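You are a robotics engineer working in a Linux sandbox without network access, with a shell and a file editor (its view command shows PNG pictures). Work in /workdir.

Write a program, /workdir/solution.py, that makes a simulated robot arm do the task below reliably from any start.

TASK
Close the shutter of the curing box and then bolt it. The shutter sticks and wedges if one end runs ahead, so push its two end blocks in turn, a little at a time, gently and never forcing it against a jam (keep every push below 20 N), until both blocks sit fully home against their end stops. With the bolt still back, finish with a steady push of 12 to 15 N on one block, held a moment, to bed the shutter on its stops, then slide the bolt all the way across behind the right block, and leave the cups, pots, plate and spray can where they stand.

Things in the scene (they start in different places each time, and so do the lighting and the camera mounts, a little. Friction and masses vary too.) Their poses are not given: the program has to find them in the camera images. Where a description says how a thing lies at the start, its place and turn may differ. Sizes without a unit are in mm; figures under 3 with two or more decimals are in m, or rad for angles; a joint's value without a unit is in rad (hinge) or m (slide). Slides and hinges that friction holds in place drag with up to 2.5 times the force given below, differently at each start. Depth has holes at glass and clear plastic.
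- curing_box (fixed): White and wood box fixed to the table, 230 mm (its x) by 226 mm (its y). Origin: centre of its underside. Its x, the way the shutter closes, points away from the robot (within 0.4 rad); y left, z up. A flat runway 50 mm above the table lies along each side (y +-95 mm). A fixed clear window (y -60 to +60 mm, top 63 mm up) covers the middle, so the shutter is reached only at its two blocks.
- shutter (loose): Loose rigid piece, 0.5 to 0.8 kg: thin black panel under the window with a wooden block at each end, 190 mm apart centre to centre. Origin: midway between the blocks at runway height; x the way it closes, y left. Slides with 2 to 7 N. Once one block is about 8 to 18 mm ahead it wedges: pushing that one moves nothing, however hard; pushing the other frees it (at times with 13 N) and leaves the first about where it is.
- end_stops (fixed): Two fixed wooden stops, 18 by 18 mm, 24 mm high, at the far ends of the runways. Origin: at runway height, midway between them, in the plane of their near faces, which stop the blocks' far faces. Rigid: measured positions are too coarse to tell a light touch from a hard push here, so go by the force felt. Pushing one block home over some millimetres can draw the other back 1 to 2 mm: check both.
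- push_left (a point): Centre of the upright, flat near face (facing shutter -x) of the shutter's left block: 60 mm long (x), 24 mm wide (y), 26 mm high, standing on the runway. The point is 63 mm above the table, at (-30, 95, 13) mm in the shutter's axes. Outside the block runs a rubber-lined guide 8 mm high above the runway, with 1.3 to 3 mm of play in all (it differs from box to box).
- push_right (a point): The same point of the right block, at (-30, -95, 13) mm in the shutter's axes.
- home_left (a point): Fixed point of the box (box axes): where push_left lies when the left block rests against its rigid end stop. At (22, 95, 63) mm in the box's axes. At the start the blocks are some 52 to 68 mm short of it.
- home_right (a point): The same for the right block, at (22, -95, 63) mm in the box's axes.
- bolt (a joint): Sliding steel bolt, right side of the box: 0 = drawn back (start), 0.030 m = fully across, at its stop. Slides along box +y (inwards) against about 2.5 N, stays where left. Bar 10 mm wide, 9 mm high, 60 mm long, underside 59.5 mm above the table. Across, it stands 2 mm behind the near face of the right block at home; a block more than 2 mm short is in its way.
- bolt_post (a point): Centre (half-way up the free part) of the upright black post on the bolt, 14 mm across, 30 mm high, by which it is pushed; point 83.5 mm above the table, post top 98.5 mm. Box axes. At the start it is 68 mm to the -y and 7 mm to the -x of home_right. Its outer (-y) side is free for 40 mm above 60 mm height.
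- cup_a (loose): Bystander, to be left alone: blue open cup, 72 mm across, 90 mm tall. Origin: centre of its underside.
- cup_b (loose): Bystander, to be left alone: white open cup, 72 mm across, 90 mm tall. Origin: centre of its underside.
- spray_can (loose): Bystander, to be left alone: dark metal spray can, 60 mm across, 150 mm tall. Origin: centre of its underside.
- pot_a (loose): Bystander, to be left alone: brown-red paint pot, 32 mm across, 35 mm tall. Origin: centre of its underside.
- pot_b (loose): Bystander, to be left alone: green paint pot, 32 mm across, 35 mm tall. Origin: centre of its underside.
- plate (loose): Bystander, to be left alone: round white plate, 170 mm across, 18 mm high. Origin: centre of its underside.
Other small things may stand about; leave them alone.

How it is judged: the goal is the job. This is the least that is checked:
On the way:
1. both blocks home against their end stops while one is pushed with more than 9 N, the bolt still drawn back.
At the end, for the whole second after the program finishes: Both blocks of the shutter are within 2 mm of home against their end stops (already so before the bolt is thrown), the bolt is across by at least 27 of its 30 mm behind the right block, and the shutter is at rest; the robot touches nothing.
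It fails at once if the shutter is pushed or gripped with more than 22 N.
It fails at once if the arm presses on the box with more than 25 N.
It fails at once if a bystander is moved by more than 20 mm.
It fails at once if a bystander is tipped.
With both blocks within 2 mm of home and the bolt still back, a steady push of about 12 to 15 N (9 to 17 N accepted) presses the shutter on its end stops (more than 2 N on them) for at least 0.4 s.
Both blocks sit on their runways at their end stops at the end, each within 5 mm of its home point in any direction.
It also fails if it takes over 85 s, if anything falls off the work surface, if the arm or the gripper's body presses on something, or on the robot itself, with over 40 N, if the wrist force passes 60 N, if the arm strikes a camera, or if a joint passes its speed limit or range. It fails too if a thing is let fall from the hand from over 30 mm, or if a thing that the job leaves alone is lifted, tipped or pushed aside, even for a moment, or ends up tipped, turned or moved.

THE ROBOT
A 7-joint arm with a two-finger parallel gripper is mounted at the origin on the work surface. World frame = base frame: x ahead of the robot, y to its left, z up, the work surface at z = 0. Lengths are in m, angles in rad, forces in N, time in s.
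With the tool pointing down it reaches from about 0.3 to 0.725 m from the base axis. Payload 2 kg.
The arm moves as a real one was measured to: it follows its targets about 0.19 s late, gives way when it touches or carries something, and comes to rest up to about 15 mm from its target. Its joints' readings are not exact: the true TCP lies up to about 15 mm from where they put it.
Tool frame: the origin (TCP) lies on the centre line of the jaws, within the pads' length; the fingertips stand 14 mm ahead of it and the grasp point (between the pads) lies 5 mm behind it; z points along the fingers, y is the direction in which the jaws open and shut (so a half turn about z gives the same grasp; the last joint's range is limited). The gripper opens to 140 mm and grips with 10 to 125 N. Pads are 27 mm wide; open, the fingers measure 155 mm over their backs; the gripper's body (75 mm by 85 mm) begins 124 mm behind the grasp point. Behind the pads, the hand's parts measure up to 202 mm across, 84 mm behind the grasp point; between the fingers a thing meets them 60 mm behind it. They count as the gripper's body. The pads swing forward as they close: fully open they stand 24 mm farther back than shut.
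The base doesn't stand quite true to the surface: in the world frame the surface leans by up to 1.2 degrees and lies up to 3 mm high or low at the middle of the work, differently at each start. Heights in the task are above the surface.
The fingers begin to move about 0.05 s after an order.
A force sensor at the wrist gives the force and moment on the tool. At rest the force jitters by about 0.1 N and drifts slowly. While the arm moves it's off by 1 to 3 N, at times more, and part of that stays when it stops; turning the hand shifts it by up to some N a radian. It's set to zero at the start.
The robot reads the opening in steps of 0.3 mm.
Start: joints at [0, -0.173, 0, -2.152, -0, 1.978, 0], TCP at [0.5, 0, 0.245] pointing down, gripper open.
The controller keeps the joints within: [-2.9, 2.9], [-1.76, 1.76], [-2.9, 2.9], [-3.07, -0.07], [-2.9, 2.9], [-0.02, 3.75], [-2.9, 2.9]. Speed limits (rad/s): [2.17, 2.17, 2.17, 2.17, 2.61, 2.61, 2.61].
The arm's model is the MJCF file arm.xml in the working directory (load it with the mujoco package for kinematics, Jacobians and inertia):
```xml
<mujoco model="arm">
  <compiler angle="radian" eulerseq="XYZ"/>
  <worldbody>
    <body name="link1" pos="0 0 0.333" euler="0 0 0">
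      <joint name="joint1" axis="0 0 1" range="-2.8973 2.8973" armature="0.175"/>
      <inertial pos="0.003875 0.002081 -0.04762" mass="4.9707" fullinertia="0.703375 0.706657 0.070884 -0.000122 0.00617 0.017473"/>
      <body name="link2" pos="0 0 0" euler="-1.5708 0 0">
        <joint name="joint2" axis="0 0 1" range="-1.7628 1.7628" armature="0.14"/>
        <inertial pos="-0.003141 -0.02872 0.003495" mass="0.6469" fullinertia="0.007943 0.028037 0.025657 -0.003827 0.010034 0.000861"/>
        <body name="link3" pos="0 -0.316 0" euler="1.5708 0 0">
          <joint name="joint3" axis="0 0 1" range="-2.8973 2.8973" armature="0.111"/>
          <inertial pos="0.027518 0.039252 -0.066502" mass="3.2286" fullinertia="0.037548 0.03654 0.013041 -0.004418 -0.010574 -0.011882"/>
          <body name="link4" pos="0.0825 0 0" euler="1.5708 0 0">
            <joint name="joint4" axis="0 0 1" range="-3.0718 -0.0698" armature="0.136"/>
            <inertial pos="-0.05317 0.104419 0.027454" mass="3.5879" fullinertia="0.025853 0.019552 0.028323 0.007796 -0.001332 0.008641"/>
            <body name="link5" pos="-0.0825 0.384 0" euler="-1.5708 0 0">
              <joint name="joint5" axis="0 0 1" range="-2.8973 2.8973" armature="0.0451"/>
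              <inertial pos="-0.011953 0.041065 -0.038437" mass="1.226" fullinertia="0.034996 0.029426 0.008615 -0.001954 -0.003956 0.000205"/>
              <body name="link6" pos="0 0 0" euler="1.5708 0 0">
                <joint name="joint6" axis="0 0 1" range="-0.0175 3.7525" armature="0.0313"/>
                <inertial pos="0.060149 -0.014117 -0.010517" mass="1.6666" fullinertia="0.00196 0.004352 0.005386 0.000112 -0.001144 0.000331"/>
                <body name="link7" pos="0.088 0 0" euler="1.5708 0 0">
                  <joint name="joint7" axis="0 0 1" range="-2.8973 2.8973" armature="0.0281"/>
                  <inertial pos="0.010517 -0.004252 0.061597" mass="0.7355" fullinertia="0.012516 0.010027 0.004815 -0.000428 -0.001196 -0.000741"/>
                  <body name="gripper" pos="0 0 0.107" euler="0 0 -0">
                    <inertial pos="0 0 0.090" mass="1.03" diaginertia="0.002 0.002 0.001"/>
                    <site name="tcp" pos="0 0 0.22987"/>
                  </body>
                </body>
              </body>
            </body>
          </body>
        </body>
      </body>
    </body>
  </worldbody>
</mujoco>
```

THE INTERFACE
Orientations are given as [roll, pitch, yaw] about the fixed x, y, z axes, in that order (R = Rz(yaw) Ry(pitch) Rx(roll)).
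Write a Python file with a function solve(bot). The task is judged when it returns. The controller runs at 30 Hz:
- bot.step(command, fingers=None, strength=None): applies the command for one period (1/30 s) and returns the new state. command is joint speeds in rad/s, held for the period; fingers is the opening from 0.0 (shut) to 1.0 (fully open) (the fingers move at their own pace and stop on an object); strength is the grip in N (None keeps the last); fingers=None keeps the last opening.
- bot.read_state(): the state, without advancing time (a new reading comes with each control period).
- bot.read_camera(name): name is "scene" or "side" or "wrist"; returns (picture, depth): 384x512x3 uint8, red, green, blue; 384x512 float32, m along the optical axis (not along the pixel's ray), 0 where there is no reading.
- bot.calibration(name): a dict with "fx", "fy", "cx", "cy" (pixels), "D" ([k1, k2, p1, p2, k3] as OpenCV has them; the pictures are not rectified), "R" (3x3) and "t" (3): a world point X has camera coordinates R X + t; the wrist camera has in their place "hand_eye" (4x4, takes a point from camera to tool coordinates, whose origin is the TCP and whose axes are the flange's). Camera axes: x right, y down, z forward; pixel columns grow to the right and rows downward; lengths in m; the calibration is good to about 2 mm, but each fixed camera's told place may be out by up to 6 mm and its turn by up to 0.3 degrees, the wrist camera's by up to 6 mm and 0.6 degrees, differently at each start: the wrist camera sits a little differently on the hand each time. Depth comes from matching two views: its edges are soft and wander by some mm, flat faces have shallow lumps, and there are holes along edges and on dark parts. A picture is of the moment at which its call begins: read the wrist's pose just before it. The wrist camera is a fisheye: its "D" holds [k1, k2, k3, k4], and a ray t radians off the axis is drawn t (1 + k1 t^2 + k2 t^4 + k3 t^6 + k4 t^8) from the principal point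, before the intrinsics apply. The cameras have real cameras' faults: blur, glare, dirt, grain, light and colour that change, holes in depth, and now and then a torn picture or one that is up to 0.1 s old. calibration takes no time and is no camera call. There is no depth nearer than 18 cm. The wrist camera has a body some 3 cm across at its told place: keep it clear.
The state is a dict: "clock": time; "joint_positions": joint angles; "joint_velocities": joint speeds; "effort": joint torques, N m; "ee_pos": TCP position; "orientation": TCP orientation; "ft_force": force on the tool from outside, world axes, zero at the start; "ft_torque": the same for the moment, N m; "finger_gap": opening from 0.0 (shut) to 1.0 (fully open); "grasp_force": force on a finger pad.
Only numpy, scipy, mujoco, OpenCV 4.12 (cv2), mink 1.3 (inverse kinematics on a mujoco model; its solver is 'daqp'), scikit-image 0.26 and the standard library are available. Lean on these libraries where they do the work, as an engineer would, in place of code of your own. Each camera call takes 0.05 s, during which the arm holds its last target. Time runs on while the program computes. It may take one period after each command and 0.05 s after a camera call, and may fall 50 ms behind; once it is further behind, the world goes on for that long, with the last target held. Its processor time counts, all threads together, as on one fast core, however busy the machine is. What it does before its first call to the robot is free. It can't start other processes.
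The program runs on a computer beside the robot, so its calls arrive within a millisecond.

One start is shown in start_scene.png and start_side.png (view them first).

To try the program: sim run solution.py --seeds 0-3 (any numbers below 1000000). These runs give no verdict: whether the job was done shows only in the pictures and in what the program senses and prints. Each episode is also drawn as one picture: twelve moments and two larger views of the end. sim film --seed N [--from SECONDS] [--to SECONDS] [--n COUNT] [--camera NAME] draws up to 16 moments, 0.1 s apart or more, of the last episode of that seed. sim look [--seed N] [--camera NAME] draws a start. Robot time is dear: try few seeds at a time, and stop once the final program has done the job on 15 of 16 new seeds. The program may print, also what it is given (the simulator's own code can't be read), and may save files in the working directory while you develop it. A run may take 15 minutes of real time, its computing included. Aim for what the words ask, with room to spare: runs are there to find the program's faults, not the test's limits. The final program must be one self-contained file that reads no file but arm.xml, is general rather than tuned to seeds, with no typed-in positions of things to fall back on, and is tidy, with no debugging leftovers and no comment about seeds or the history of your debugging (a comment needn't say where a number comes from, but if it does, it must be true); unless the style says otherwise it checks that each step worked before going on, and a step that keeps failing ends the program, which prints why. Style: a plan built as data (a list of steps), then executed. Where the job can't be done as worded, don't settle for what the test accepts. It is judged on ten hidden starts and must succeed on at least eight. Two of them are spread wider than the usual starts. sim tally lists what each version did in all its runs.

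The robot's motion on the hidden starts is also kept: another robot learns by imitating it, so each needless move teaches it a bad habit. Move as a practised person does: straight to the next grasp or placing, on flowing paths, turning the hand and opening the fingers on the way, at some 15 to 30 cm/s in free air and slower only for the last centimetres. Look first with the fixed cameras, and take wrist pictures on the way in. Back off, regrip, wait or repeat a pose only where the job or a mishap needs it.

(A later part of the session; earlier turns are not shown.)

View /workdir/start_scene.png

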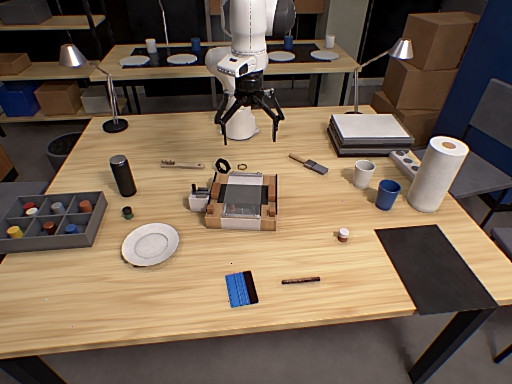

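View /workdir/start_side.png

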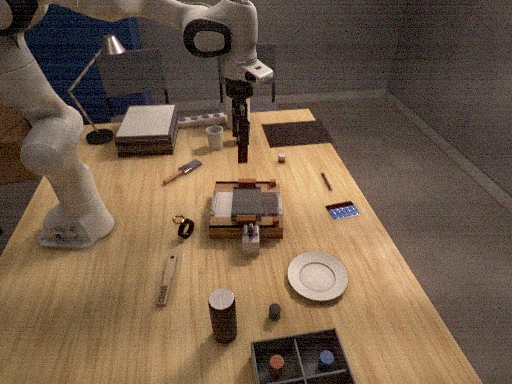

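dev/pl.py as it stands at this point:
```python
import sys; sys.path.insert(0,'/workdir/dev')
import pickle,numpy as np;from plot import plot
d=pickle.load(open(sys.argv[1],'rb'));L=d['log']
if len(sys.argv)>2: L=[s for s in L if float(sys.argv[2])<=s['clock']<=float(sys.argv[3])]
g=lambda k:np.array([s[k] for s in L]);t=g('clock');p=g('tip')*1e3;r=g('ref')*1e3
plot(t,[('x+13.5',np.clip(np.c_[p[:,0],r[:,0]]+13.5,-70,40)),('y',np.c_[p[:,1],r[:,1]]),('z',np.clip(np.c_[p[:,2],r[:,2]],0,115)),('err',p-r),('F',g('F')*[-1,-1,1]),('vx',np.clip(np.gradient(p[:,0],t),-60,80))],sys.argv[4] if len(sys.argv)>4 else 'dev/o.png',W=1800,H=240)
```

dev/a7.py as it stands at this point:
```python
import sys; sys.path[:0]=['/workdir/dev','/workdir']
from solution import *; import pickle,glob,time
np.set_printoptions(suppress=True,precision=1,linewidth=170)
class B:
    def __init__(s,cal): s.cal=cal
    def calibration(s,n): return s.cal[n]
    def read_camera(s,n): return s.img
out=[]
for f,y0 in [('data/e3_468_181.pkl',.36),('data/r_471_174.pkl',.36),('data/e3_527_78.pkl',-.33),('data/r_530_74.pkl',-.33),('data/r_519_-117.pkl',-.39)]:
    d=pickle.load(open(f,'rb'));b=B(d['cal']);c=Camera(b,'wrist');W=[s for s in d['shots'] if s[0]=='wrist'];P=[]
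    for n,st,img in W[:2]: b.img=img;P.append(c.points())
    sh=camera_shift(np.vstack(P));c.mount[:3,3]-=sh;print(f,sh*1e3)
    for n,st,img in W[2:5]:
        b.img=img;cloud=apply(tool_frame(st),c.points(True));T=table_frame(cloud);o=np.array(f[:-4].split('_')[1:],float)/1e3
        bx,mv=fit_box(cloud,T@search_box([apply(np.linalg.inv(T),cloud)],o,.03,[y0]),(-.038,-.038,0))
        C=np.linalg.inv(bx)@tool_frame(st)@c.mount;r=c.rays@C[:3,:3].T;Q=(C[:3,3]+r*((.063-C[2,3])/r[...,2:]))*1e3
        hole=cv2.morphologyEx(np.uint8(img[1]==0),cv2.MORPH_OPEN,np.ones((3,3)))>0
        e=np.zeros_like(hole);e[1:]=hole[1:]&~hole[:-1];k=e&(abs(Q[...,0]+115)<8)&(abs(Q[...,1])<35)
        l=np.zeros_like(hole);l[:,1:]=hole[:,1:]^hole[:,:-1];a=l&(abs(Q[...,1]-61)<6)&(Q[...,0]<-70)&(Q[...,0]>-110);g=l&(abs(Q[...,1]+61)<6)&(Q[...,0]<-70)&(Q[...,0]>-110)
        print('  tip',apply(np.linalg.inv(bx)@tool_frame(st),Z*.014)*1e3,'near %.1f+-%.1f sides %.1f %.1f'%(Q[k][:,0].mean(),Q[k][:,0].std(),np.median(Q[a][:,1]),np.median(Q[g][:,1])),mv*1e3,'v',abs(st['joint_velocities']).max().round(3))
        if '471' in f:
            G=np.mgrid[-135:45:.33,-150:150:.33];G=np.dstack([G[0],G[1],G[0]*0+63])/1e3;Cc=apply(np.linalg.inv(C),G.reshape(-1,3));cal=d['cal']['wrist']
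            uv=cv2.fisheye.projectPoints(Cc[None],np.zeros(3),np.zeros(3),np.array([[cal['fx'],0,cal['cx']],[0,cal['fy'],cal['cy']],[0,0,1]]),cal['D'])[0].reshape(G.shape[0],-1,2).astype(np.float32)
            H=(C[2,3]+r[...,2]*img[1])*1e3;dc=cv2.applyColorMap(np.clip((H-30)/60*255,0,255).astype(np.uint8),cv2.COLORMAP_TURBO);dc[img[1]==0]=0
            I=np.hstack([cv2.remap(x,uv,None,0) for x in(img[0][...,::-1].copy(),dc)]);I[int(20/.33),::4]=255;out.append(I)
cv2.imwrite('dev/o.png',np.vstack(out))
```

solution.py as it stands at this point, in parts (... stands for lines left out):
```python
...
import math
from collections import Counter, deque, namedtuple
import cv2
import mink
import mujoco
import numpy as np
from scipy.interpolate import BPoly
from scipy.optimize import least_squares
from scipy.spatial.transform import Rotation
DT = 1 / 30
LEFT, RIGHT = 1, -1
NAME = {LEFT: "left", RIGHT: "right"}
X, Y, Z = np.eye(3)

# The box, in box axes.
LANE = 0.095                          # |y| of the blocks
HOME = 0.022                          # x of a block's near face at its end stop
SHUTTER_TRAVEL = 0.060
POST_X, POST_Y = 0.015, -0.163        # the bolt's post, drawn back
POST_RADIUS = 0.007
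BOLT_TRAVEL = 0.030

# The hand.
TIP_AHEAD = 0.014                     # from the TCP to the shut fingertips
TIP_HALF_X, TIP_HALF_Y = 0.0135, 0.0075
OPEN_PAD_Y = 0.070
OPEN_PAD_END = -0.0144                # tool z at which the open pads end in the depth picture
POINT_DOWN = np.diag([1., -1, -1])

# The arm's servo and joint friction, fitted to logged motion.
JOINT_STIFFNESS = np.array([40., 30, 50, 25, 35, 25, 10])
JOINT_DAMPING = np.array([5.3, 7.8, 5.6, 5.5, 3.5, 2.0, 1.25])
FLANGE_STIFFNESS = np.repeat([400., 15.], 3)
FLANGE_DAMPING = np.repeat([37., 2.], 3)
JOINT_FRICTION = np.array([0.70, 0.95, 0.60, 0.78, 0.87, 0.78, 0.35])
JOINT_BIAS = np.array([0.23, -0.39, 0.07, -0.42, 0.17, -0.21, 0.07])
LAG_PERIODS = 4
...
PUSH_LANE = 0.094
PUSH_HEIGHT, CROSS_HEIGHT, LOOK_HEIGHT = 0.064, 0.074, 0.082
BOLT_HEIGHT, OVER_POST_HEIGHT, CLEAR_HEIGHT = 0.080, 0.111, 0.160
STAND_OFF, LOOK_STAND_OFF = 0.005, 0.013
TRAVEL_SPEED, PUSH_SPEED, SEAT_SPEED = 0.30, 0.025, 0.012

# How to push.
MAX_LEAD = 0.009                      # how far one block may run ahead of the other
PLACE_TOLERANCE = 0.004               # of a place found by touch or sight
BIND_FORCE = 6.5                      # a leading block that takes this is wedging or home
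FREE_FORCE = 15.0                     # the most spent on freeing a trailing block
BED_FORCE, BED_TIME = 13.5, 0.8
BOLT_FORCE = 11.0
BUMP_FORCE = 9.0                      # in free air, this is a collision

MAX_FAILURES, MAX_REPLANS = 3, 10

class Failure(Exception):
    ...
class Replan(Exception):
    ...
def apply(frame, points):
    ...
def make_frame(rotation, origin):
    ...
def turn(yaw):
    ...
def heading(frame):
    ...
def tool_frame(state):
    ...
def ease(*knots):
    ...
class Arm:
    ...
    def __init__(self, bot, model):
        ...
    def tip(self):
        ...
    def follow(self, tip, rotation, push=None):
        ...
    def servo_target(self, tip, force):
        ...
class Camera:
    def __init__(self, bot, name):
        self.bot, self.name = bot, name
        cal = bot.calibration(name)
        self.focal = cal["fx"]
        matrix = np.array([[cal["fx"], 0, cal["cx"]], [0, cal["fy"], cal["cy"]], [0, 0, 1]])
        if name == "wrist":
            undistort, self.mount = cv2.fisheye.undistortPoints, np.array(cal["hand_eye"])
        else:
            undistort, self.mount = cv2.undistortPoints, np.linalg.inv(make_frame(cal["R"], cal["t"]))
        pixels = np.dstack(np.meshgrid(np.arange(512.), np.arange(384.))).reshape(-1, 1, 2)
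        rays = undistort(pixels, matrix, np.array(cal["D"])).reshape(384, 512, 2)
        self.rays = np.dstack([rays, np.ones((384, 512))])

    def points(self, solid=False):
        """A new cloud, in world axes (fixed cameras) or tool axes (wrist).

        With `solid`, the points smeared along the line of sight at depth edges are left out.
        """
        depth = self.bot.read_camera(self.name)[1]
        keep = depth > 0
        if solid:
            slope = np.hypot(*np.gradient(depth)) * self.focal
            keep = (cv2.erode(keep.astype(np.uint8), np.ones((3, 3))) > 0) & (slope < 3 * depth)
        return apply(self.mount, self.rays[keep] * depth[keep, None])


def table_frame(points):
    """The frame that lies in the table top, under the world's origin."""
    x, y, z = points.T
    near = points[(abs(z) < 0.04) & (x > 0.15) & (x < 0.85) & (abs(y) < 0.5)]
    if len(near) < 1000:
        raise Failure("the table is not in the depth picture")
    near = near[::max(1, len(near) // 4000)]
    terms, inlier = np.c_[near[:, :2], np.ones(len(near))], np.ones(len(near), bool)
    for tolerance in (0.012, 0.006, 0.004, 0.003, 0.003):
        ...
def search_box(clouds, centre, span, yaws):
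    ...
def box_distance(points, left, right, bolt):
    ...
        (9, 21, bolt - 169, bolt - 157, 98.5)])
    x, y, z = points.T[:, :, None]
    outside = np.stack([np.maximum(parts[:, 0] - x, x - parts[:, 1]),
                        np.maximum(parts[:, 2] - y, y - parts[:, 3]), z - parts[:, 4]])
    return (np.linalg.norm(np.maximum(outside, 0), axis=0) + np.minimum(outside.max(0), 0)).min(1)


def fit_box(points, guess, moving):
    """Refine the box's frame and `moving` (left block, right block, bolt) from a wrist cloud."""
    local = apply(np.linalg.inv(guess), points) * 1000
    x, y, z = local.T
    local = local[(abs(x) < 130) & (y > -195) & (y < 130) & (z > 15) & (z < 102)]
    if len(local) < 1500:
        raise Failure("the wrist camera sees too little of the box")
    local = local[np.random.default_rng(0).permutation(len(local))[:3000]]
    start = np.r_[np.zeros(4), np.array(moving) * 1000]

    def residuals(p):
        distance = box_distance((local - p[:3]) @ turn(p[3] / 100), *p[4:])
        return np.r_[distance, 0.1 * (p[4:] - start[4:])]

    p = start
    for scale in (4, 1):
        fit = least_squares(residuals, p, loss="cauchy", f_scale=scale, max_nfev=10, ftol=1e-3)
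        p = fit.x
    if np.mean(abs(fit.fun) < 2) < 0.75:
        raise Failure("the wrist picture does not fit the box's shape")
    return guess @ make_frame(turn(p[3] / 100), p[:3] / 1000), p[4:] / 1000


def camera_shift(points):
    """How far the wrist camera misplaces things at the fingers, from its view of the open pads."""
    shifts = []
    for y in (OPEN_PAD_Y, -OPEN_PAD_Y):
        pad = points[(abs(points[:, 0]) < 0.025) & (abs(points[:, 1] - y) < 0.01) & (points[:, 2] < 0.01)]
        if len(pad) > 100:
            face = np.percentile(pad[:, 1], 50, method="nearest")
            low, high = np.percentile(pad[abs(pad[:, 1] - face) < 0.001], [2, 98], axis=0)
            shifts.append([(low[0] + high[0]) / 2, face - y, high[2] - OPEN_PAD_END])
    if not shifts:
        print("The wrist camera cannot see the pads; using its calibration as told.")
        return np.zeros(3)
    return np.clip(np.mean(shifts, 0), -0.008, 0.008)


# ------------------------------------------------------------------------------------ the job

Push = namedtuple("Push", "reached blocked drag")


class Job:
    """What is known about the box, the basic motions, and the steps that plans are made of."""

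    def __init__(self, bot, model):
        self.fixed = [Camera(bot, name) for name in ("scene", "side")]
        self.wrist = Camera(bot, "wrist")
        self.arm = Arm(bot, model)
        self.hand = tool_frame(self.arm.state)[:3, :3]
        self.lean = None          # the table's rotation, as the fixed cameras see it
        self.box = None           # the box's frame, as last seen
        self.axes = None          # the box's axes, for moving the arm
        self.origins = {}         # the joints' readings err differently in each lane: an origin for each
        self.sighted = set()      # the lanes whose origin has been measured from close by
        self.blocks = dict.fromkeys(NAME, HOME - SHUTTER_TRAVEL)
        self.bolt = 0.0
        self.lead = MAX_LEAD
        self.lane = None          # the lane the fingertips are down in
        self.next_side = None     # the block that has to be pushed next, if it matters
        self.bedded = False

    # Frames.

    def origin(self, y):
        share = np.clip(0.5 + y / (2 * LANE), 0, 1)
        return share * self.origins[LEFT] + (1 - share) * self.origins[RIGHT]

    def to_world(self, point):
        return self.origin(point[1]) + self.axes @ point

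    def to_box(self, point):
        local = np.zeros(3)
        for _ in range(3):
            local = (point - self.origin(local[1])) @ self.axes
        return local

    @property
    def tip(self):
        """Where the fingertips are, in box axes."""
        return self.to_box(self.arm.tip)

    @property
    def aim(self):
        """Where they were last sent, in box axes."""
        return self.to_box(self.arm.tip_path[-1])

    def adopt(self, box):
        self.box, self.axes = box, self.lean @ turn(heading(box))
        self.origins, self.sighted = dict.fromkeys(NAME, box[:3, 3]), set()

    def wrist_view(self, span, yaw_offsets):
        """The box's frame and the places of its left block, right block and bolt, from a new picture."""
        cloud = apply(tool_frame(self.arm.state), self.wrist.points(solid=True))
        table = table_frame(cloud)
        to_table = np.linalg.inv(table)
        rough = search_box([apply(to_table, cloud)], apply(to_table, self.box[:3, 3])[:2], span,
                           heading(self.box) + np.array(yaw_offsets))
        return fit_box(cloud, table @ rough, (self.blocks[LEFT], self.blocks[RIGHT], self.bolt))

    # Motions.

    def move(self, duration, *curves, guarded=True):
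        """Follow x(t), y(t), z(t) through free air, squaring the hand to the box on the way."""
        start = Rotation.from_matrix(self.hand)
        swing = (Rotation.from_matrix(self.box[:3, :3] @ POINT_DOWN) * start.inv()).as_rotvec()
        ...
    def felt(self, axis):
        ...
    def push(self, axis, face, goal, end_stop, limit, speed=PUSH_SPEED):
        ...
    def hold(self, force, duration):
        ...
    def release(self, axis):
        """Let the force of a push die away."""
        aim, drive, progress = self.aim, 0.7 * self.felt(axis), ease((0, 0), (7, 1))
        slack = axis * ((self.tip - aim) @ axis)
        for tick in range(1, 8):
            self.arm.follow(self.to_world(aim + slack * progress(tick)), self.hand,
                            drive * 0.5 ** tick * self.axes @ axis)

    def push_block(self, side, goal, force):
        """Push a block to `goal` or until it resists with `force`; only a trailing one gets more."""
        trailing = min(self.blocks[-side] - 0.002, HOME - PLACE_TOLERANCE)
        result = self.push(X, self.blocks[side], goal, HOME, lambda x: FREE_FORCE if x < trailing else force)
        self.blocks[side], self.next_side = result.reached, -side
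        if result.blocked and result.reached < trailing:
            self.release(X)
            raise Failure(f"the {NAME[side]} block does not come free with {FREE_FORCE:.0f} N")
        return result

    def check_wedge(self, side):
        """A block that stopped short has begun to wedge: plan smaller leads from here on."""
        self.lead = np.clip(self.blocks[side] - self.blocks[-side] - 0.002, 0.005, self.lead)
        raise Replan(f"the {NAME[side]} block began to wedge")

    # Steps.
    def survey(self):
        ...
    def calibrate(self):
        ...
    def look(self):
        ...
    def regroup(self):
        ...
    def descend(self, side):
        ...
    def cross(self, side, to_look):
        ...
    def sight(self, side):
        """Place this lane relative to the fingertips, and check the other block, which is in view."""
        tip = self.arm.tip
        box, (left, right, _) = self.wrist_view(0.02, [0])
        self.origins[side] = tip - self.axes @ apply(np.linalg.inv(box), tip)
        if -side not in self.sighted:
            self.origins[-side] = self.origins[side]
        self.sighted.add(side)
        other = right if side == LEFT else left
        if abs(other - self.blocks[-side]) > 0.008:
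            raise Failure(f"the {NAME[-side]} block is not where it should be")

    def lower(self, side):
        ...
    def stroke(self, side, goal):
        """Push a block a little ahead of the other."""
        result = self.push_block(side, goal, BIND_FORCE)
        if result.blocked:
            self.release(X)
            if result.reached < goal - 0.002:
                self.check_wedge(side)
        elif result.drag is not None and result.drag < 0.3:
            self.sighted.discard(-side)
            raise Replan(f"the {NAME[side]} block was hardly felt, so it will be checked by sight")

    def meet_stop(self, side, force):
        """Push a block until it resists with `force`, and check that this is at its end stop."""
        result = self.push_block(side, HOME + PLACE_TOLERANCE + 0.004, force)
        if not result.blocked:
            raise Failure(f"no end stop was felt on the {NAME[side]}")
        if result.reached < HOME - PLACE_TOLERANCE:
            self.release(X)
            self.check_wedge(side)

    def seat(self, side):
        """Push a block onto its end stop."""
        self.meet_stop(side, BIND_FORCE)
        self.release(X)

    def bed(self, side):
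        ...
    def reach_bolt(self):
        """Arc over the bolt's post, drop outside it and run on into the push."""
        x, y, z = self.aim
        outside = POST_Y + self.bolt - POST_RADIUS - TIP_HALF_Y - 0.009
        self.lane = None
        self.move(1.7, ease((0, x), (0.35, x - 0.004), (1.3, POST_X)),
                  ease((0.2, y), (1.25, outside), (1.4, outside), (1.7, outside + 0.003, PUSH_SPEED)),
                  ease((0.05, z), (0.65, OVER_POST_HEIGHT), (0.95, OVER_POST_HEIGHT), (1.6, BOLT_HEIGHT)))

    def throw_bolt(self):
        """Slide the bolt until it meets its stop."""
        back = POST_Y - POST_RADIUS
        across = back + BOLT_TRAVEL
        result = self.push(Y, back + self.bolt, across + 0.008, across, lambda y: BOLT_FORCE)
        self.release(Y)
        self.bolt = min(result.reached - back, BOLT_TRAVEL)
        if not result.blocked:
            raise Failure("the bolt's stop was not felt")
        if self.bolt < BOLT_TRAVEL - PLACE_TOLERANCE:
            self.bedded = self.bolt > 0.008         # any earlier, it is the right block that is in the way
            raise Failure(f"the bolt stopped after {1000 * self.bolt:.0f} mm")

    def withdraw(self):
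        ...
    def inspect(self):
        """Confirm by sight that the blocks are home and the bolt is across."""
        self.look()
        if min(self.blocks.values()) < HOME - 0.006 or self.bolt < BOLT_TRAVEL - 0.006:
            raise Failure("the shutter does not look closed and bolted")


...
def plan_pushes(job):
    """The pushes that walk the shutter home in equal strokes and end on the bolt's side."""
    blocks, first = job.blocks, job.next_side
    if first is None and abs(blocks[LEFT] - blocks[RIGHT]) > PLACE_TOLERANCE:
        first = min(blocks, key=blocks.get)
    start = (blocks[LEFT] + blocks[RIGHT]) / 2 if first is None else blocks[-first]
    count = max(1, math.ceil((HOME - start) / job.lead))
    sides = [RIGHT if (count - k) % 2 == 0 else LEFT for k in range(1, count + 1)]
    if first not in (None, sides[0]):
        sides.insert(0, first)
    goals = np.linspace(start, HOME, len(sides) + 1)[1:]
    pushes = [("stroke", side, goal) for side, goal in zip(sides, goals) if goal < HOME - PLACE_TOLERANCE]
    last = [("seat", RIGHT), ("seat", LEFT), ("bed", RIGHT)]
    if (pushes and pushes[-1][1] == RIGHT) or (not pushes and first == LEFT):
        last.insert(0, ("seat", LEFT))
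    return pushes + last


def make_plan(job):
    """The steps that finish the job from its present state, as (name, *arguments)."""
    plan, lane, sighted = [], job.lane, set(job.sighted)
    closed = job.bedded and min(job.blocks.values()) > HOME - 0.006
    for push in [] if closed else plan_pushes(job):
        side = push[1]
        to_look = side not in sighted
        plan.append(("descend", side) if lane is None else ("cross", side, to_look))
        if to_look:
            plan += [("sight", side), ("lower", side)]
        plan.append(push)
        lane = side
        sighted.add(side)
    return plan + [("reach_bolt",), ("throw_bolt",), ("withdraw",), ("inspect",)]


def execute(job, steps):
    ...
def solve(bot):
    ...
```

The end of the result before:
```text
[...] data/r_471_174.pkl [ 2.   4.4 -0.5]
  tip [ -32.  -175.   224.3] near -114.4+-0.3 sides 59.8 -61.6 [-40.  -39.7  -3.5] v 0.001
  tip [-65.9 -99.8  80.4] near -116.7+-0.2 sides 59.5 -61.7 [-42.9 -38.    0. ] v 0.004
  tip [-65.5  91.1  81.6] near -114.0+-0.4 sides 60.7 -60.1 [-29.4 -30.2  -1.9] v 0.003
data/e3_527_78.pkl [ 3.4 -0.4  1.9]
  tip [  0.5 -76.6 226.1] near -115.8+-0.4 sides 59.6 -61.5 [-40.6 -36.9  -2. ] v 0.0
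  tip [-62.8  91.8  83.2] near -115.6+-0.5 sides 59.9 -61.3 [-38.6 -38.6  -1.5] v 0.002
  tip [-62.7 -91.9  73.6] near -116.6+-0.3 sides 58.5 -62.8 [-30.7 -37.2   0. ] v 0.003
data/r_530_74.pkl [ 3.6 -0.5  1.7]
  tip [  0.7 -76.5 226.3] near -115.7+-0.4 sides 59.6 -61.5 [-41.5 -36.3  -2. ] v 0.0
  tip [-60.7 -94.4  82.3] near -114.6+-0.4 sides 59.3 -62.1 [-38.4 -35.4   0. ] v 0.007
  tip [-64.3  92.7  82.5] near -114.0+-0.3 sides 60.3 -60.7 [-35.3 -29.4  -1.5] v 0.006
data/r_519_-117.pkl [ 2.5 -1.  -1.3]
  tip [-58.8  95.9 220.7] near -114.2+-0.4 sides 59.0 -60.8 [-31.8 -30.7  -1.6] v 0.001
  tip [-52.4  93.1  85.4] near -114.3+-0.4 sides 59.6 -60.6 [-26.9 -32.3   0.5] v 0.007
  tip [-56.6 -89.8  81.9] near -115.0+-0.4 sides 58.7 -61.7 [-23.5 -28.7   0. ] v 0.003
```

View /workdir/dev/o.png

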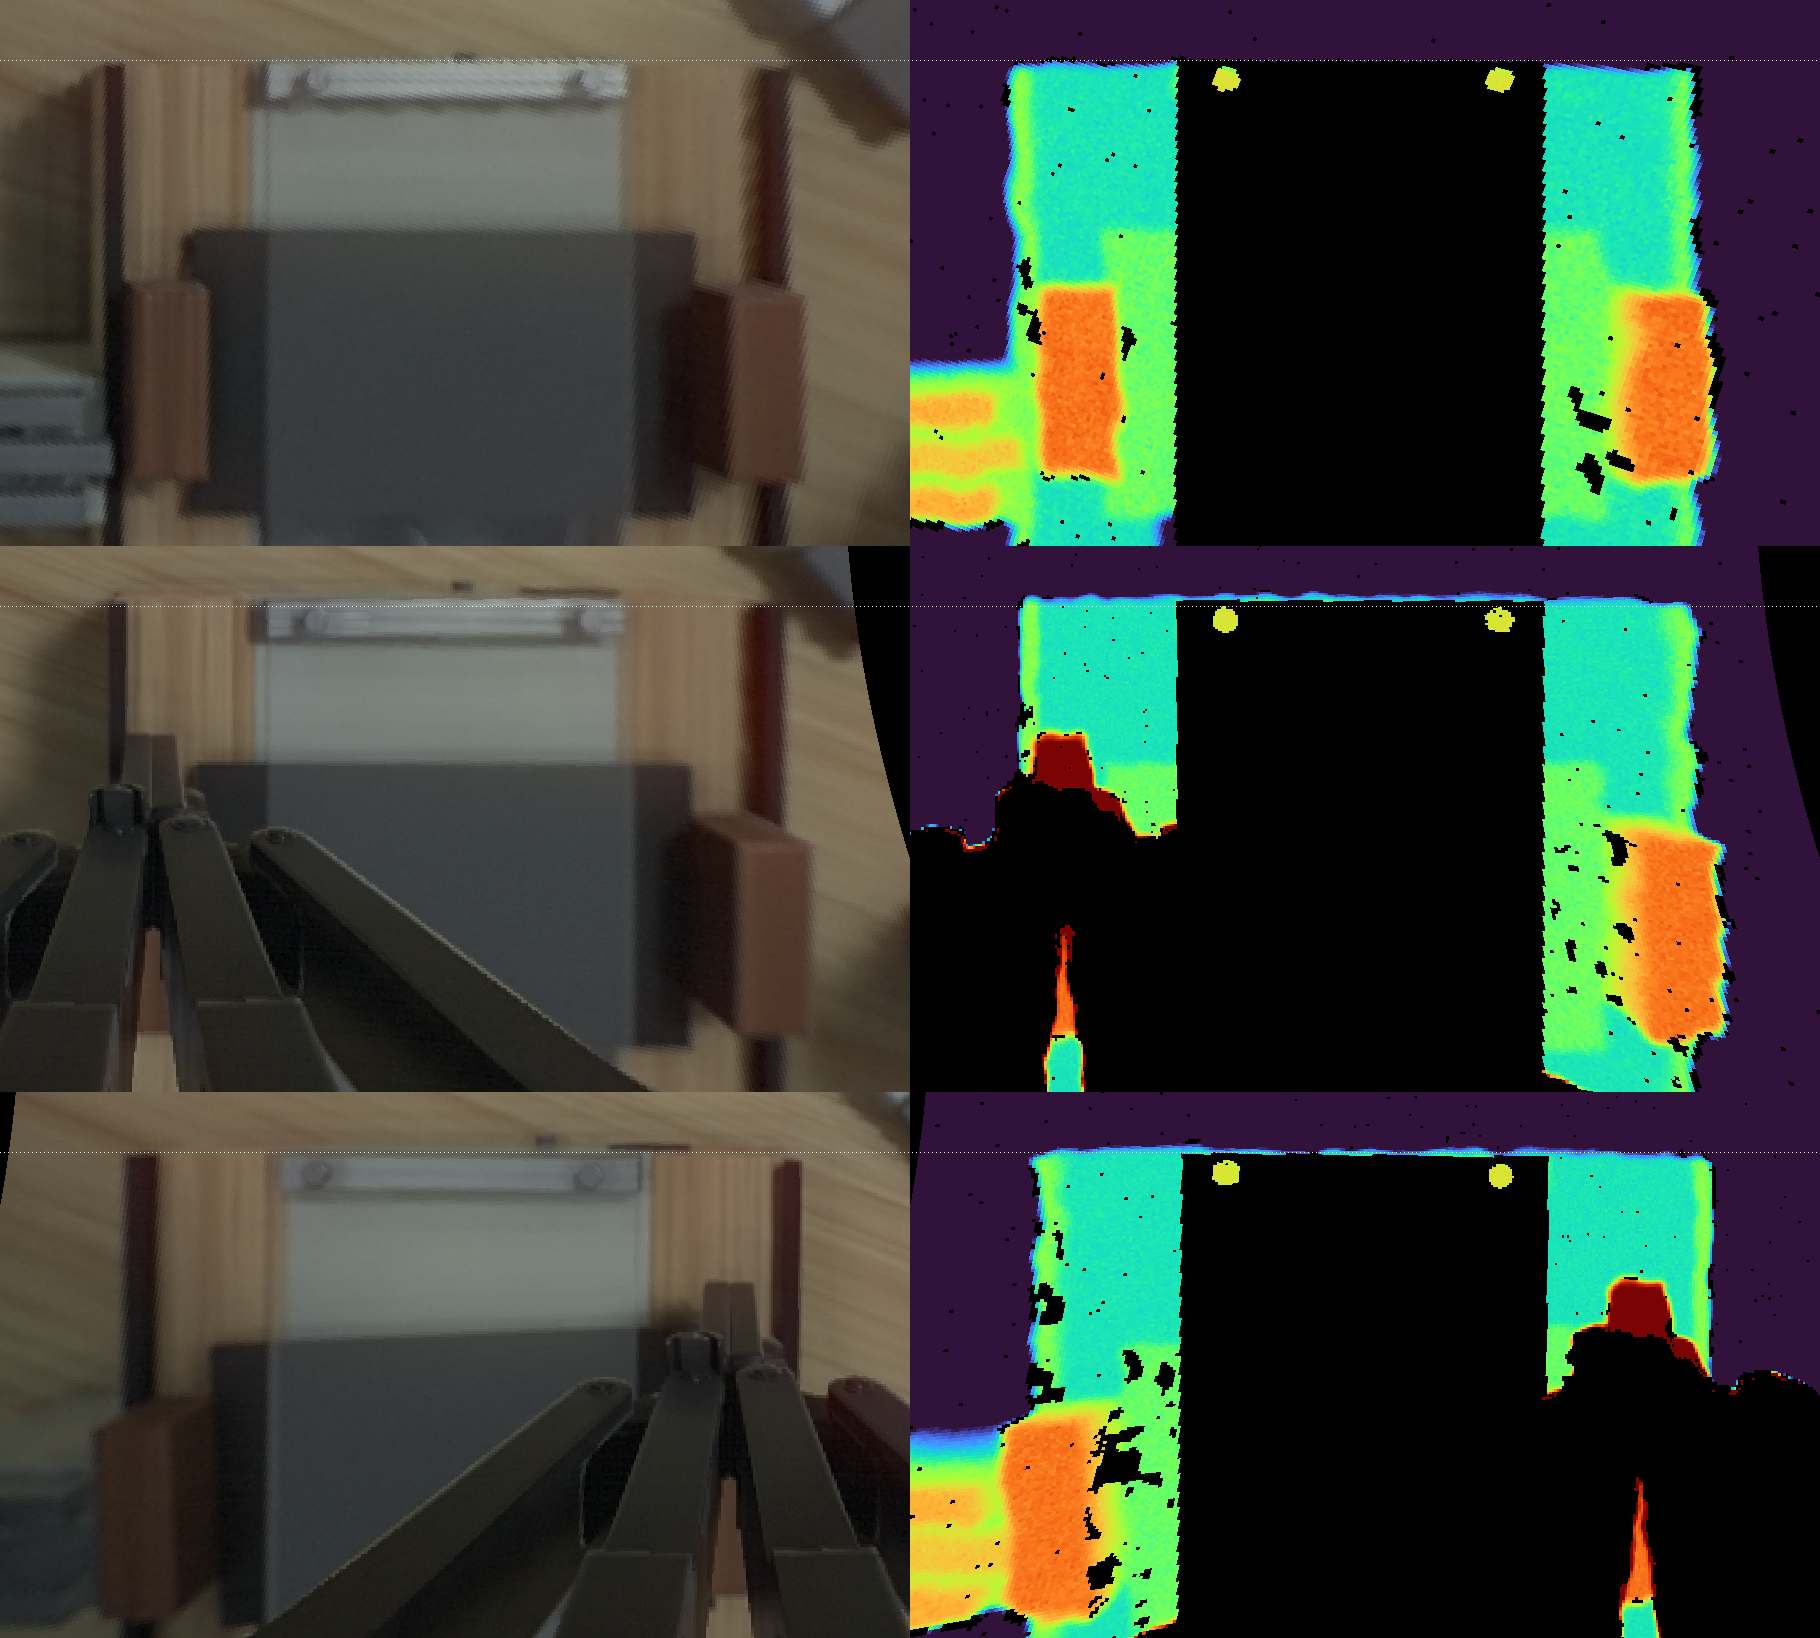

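```bash
cd /workdir; python - <<'E'
s=open('solution.py').read()
def rep(a,b):
    global s
    assert s.count(a)==1,(s.count(a),a); s=s.replace(a,b)
rep('''BOLT_TRAVEL = 0.030
''','''BOLT_TRAVEL = 0.030
WINDOW_HEIGHT = 0.063
''')
rep('''TIP_HALF_X, TIP_HALF_Y = 0.0135, 0.0075
''','''TIP_HALF_X = 0.0135
TIP_HALF_Y = 0.009                    # at the height where the fingers meet the post
''')
rep('''        self.rays = np.dstack([rays, np.ones((384, 512))])

    def points(self, solid=False):
        """A new cloud, in world axes (fixed cameras) or tool axes (wrist).

        With `solid`, the points smeared along the line of sight at depth edges are left out.
        """
        depth = self.bot.read_camera(self.name)[1]
        keep = depth > 0
''','''        self.rays = np.dstack([rays, np.ones((384, 512))])
        self.depth = None

    def points(self, solid=False):
        """A new cloud, in world axes (fixed cameras) or tool axes (wrist).

        With `solid`, the points smeared along the line of sight at depth edges are left out.
        """
        self.depth = depth = self.bot.read_camera(self.name)[1]
        keep = depth > 0
''')
rep('''        return apply(self.mount, self.rays[keep] * depth[keep, None])
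''','''        return apply(self.mount, self.rays[keep] * depth[keep, None])

    def hole_rims(self, frame, height):
        """The rims of the last picture's large depth holes, cast on the plane z = `height`.

        `frame` takes the axes of points() to those in which the plane and the result are given.
        """
        holes = cv2.morphologyEx(np.uint8(self.depth == 0), cv2.MORPH_OPEN, np.ones((5, 5)))
        pose = frame @ self.mount
        rays = self.rays[cv2.morphologyEx(holes, cv2.MORPH_GRADIENT, np.ones((3, 3))) > 0] @ pose[:3, :3].T
        return pose[:3, 3] + rays * (height - pose[2, 3]) / rays[:, 2:]
''')
a=s.index('def fit_box');b=s.index('def camera_shift')
s=s[:a]+'''def window_distance(points):
    """Signed distance to the window's near edge and sides, in mm."""
    return np.maximum(-115 - points[:, 0], abs(points[:, 1]) - 60.5)


def fit_box(points, rims, moving):
    """Fit the box to a cloud and to depth-hole rims, both given in nearly the box's axes.

    `moving` is a guess at the left block, right block and bolt.  Returns the box's frame in those
    axes and the three places.  The window's rim is sharper than depth edges, so it weighs more.
    """
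    points, rims = points * 1000, rims * 1000
    x, y, z = points.T
    points = points[(abs(x) < 130) & (y > -195) & (y < 130) & (z > 15) & (z < 102)]
    if len(points) < 1500:
        raise Failure("the wrist camera sees too little of the box")
    points = points[np.random.default_rng(0).permutation(len(points))[:3000]]
    rims = rims[(abs(window_distance(rims)) < 8) & (rims[:, 0] < 40)]
    start = np.r_[np.zeros(4), np.array(moving) * 1000]

    def residuals(p):
        shift, rotation = p[:3], turn(p[3] / 100)
        return np.r_[box_distance((points - shift) @ rotation, *p[4:]),
                     1.5 * window_distance((rims - shift) @ rotation), 0.1 * (p[4:] - start[4:])]

    p = start
    for scale in (4, 1.5):
        fit = least_squares(residuals, p, loss="cauchy", f_scale=scale, max_nfev=10, ftol=1e-3)
        p = fit.x
    if np.mean(abs(fit.fun[:len(points)]) < 2) < 0.7:
        raise Failure("the wrist picture does not fit the box's shape")
    return make_frame(turn(p[3] / 100), p[:3] / 1000), p[4:] / 1000


'''+s[b:]
a=s.index('        cloud = apply(tool_frame(self.arm.state), self.wrist');b=s.index('    # Motions.')
s=s[:a]+'''        tool = tool_frame(self.arm.state)
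        cloud = apply(tool, self.wrist.points(solid=True))
        table = table_frame(cloud)
        to_table = np.linalg.inv(table)
        rough = table @ search_box([apply(to_table, cloud)], apply(to_table, self.box[:3, 3])[:2], span,
                                   heading(self.box) + np.array(yaw_offsets))
        to_rough = np.linalg.inv(rough)
        correction, moving = fit_box(apply(to_rough, cloud), self.wrist.hole_rims(to_rough @ tool, WINDOW_HEIGHT),
                                     (self.blocks[LEFT], self.blocks[RIGHT], self.bolt))
        return rough @ correction, moving

'''+s[b:]
rep('''PLACE_TOLERANCE = 0.004               # of a place found by touch or sight
''','''NEAR = 0.004                          # places found by touch or sight are good to this
ASTRAY = 0.007                        # a thing farther than this from its place is not there
''')
rep('''        if result.blocked and result.reached < trailing:''','''        if result.blocked and result.reached < min(trailing, HOME - ASTRAY):''')
rep('''        if result.reached < HOME - PLACE_TOLERANCE:
''','''        if result.reached < HOME - ASTRAY:
''')
rep('HOME + PLACE_TOLERANCE + 0.004','HOME + ASTRAY')
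rep('across + 0.008','across + ASTRAY')
rep('abs(other - self.blocks[-side]) > 0.008','abs(other - self.blocks[-side]) > ASTRAY')
rep('< HOME - 0.006 or self.bolt < BOLT_TRAVEL - 0.006','< HOME - ASTRAY or self.bolt < BOLT_TRAVEL - ASTRAY')
rep('> HOME - 0.006','> HOME - ASTRAY')
rep('self.bolt > 0.008         #','self.bolt > ASTRAY        #')
rep('TIP_HALF_Y - 0.009','TIP_HALF_Y - 0.008')
rep('self.meet_stop(side, BIND_FORCE)','self.meet_stop(side, SEAT_FORCE)')
rep('''BIND_FORCE = 6.5                      # a leading block that takes this is wedging or home
''','''BIND_FORCE = 5.5                      # a leading block that takes this has begun to wedge
SEAT_FORCE = 8.0
''')
rep('MAX_LEAD = 0.009 ','MAX_LEAD = 0.0085')
rep('''        if result.blocked:
            self.release(X)
            if result.reached < goal - 0.002:''','''        if result.blocked:
            self.release(X)
            if result.reached < goal - 0.0025:''')
s=s.replace('PLACE_TOLERANCE','NEAR')
open('solution.py','w').write(s)
E
cat > dev/a8.py <<'E'
import sys; sys.path[:0]=['/workdir/dev','/workdir']
from solution import *; import pickle,glob,time
np.set_printoptions(suppress=True,precision=1,linewidth=170)
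class B:
    def __init__(s,cal,st): s.cal=cal;s.st=st
    def calibration(s,n): return s.cal[n]
    def read_camera(s,n): return s.img
    def read_state(s): return s.st
for f,y0 in [('data/e3_468_181.pkl',.36),('data/r_471_174.pkl',.36),('data/e3_527_78.pkl',-.33),('data/r_530_74.pkl',-.33),('data/r_519_-117.pkl',-.39)]:
    d=pickle.load(open(f,'rb'));W=[s for s in d['shots'] if s[0]=='wrist'];b=B(d['cal'],W[0][1]);j=Job(b,mujoco.MjModel.from_xml_path('arm.xml'));b.img=W[0][2];j.calibrate()
    j.box=make_frame(turn(y0),np.r_[np.array(f[:-4].split('_')[1:],float)/1e3,0]);L=d['log'];print(f)
    for i,(n,st,img) in enumerate(W[2:]):
        if i==3: j.blocks={1:.022,-1:.022};j.bolt=.03
        b.img=img;j.arm.state=st;t0=time.time();bx,mv=j.wrist_view(.03,[0]);t0=time.time()-t0;tip=apply(np.linalg.inv(bx),j.arm.tip);o=''
        if i in(1,2):
            s=[s for s in L if s['clock']>st['clock']][0];dx=tip[0]-s['tip'][0]
            k=[s['tip'][0] for s in L if s['tip'][1]*tip[1]>0 and 6<-s['F'][0]<9 and s['tip'][0]>.004];o='stop at %.1f'%((np.median(k)+dx+.0135)*1e3)
        print('  ',tip*1e3,mv*1e3,round(heading(bx),3),round(t0,2),o)
E
python dev/a8.py
```

```text
data/e3_468_181.pkl
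   [ -32.  -173.5  224.6] [-41.3 -39.7  -1.8] 0.364 0.08 
   [-70.5  85.   81.4] [-35.9 -40.4  -1. ] 0.366 0.08 stop at 22.0
   [-58.7 -89.3  74.1] [-32.2 -40.1   0. ] 0.364 0.08 stop at 22.0
data/r_471_174.pkl
   [ -31.6 -173.4  224.2] [-40.9 -39.7  -1.7] 0.363 0.07 
   [-64.2 -98.4  80.3] [-40.7 -36.4   0. ] 0.369 0.08 stop at 21.2
   [-67.   91.4  81.5] [-31.8 -30.4  -1.2] 0.369 0.14 stop at 22.3
   [  38.1 -152.7  158.8] [24.3 22.2 31.8] 0.366 0.07 
data/e3_527_78.pkl
   [  1.1 -75.7 226.1] [-38.7 -36.6  -0.5] -0.332 0.15 
   [-61.1  92.5  83.1] [-34.1 -38.6  -1.1] -0.328 0.09 stop at 22.0
   [-61.8 -89.8  73.5] [-27.6 -38.4   0. ] -0.327 0.09 stop at 21.7
data/r_530_74.pkl
   [  1.1 -75.8 226.5] [-38.9 -36.5  -1.2] -0.332 0.07 
   [-61.  -92.9  82.4] [-38.2 -35.6   0. ] -0.327 0.08 stop at 21.6
   [-65.8  93.2  82.6] [-36.7 -29.7  -0.5] -0.327 0.12 stop at 22.3
   [  34.3 -151.7  158.9] [24.7 22.2 31. ] -0.326 0.08 
data/r_519_-117.pkl
   [-59.1  97.  220.9] [-32.  -31.4  -0.3] -0.383 0.11 
   [-52.8  93.7  85.6] [-27.2 -32.9   1. ] -0.38 0.11 stop at 22.0
   [-56.8 -88.3  82. ] [-22.7 -30.    0. ] -0.386 0.12 stop at 21.9
   [  35.  -151.3  158.2] [21.2 22.7 28.4] -0.379 0.07
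```

```bash
cd /workdir; python - <<'E'
s=open('solution.py').read()
def rep(a,b):
    global s
    assert s.count(a)==1,(s.count(a),a); s=s.replace(a,b)
a=s.index('    def push_block');b=s.index('    def check_wedge')
s=s[:a]+'''    def push_block(self, side, goal, force):
        """Push a block to `goal`, or until it resists with `force` where a wedge or a stop may hold it."""
        free_until = min(self.blocks[-side] + 0.002, HOME - NEAR)
        result = self.push(X, self.blocks[side], goal, HOME, lambda x: FREE_FORCE if x < free_until else force)
        self.blocks[side], self.next_side = result.reached, -side
        if result.blocked and result.reached < min(free_until, HOME - ASTRAY):
            self.release(X)
            raise Failure(f"the {NAME[side]} block does not come free with {FREE_FORCE:.0f} N")
        return result

'''+s[b:]
a=s.index('        if -side not in self.sighted:');b=s.index('    def lower')
s=s[:a]+'''        surprise = (right if side == LEFT else left) - self.blocks[-side]
        if abs(surprise) > ASTRAY:
            raise Failure(f"the {NAME[-side]} block is not where it should be")
        if self.next_side is None:                  # nothing touched yet: this is the best view so far
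            self.origins[-side] = self.origins[side]
            self.blocks = {key: place + surprise / 2 for key, place in self.blocks.items()}
        self.sighted.add(side)

'''+s[b:]
rep('''    if (pushes and pushes[-1][1] == RIGHT) or (not pushes and first == LEFT):
        last.insert(0, ("seat", LEFT))
    return pushes + last
''','''    if (-pushes[-1][1] if pushes else first) == LEFT:
        last = last[1:] if blocks[RIGHT] > HOME - NEAR else [("seat", LEFT)] + last
    return pushes + last
''')
open('solution.py','w').write(s)
E
sim run dev/run.py --seeds 10-15 | grep -v drawn
```

```text
seed 10: ran (44.06 s, 0.16 s of it while the program computed)
  peaks (forces smoothed over 0.04 s; joint_speed as a share of its limit): {'wrist_N': 14.46, 'joint_speed': 0.22}
  printed:
    Replanning: the right block began to wedge.
    The shutter is closed, bedded and bolted.
    box[ 600.5 -119.9] yaw -0.30 | look L-36.2 R-34.1 b-1.0 | sight[6.2 2.9 3.4] | stR -30.0/7.0N/d3.7 | sight[-1.2 -3.2  0.5] | stL -26.6/3.6N/d0.9 | stR -22.1/2.1N/d1.1 | stL -17.6/2.1N/d0.7 | stR -13.5/1.6N/d0.5 | stL -9.0/2.3N/d0.9 | stR -5.0/1.5N/d1.1 | stL -0.4/1.7N/d1.2 | stR 3.8/1.4N/d0.9 | stL 8.2/1.6N/d1.1 | stR 12.6/2.2N/d1.3 | stL 16.7/1.7N/d1.0 | seR 21.8/9.7N/d3.0 | seL 22.2/9.8N/d3.7 | beR 22.1/14.6N/d0.0 | hold 0.97s 12.5-14.5 | bolt 32.1/12.6N/d6.2 | inspect L24.0 R21.8 b28.3
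    /workdir/data/r_608_-138.pkl
seed 11: ran (32.48 s, 0.15 s of it while the program computed)
  peaks (forces smoothed over 0.04 s; joint_speed as a share of its limit): {'wrist_N': 13.8, 'joint_speed': 0.33}
  printed:
    The shutter is closed, bedded and bolted.
    box[570.6  45. ] yaw -0.36 | look L-34.5 R-33.9 b-2.6 | sight[4.4 2.6 2.4] | stR -26.8/2.2N/d1.1 | sight[-0.  -2.8 -0.6] | stL -18.7/1.9N/d1.1 | stR -11.0/2.6N/d1.3 | stL -2.8/1.8N/d0.9 | stR 5.0/2.5N/d1.2 | stL 13.1/2.1N/d1.0 | seR 21.5/10.2N/d2.5 | seL 22.2/10.6N/d3.0 | beR 22.1/14.3N/d0.0 | hold 1.00s 12.1-14.2 | bolt 30.6/12.7N/d6.9 | inspect L23.2 R22.0 b32.0
    /workdir/data/r_588_39.pkl
seed 12: ran (38.18 s, 0.17 s of it while the program computed)
  peaks (forces smoothed over 0.04 s; joint_speed as a share of its limit): {'wrist_N': 13.59, 'joint_speed': 0.35}
  printed:
    The shutter is closed, bedded and bolted.
    box[525.5 120.1] yaw -0.24 | look L-42.6 R-43.3 b2.1 | sight[ 6.  -6.5 -0.1] | stL -36.5/7.4N/d3.3 | sight[-0.2  3.3  0.7] | stR -28.2/7.7N/d2.4 | stL -19.7/7.2N/d2.2 | stR -11.5/7.6N/d2.4 | stL -3.3/4.5N/d1.8 | stR 4.8/6.1N/d2.2 | stL 12.9/4.4N/d2.0 | seR 21.6/10.5N/d3.1 | seL 22.3/10.8N/d3.2 | beR 22.3/14.1N/d0.0 | hold 1.00s 12.1-14.0 | bolt 31.2/12.4N/d6.5 | inspect L23.2 R22.8 b31.1
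    /workdir/data/r_547_105.pkl
seed 13: ran (35.13 s, 0.17 s of it while the program computed)
  peaks (forces smoothed over 0.04 s; joint_speed as a share of its limit): {'wrist_N': 13.79, 'joint_speed': 0.28}
  printed:
    The shutter is closed, bedded and bolted.
    box[525.6  30. ] yaw -0.18 | look L-42.8 R-43.6 b-0.4 | sight[ 2.8 -2.2  0.8] | stL -35.8/2.4N/d1.7 | sight[0.6 3.  0.4] | stR -27.7/2.6N/d1.3 | stL -19.7/1.9N/d1.1 | stR -11.5/2.6N/d1.1 | stL -3.2/1.9N/d1.2 | stR 4.9/2.3N/d1.4 | stL 13.2/2.4N/d1.3 | seR 21.6/10.3N/d2.6 | seL 22.2/10.2N/d3.4 | beR 22.1/13.8N/d0.0 | hold 0.97s 12.4-13.7 | bolt 30.5/13.0N/d5.0 | inspect L23.4 R22.2 b27.6
    /workdir/data/r_542_20.pkl
seed 14: ran (33.03 s, 0.07 s of it while the program computed)
  peaks (forces smoothed over 0.04 s; joint_speed as a share of its limit): {'wrist_N': 14.18, 'joint_speed': 0.35}
  printed:
    The shutter is closed, bedded and bolted.
    box[625.6  70. ] yaw 0.30 | look L-33.8 R-34.3 b-1.1 | sight[ 2.8 -2.5  1.5] | stR -26.9/2.9N/d1.5 | sight[-1.5 -3.5  0.7] | stL -18.8/2.5N/d1.5 | stR -10.9/2.4N/d1.1 | stL -3.0/2.2N/d0.9 | stR 5.3/2.2N/d1.3 | stL 13.0/2.2N/d1.3 | seR 21.6/9.7N/d2.5 | seL 22.0/9.8N/d3.2 | beR 22.1/14.3N/d0.0 | hold 0.97s 12.1-14.2 | bolt 32.8/12.8N/d5.2 | inspect L22.9 R21.6 b31.4
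    /workdir/data/r_641_56.pkl
seed 15: ran (43.73 s, 0.13 s of it while the program computed)
  peaks (forces smoothed over 0.04 s; joint_speed as a share of its limit): {'wrist_N': 14.05, 'joint_speed': 0.3}
  printed:
    Replanning: the right block began to wedge.
    The shutter is closed, bedded and bolted.
    box[615.6  60. ] yaw -0.36 | look L-36.6 R-36.2 b-0.3 | sight[6.9 1.  4.2] | stR -30.8/7.1N/d3.8 | sight[ 0.1 -3.7 -0.6] | stL -26.9/3.5N/d1.2 | stR -22.9/2.5N/d1.0 | stL -18.5/1.9N/d0.8 | stR -14.1/2.6N/d1.2 | stL -9.7/1.9N/d0.8 | stR -5.3/1.8N/d1.4 | stL -1.0/1.8N/d0.9 | stR 3.6/2.4N/d1.1 | stL 7.8/2.2N/d1.0 | stR 12.3/2.1N/d0.8 | stL 16.7/2.3N/d1.5 | seR 21.5/10.3N/d3.1 | seL 21.9/10.1N/d3.9 | beR 21.8/14.1N/d0.0 | hold 0.97s 12.3-14.0 | bolt 32.1/12.4N/d6.5 | inspect L20.8 R22.1 b29.0
    /workdir/data/r_631_46.pkl
6 run
```

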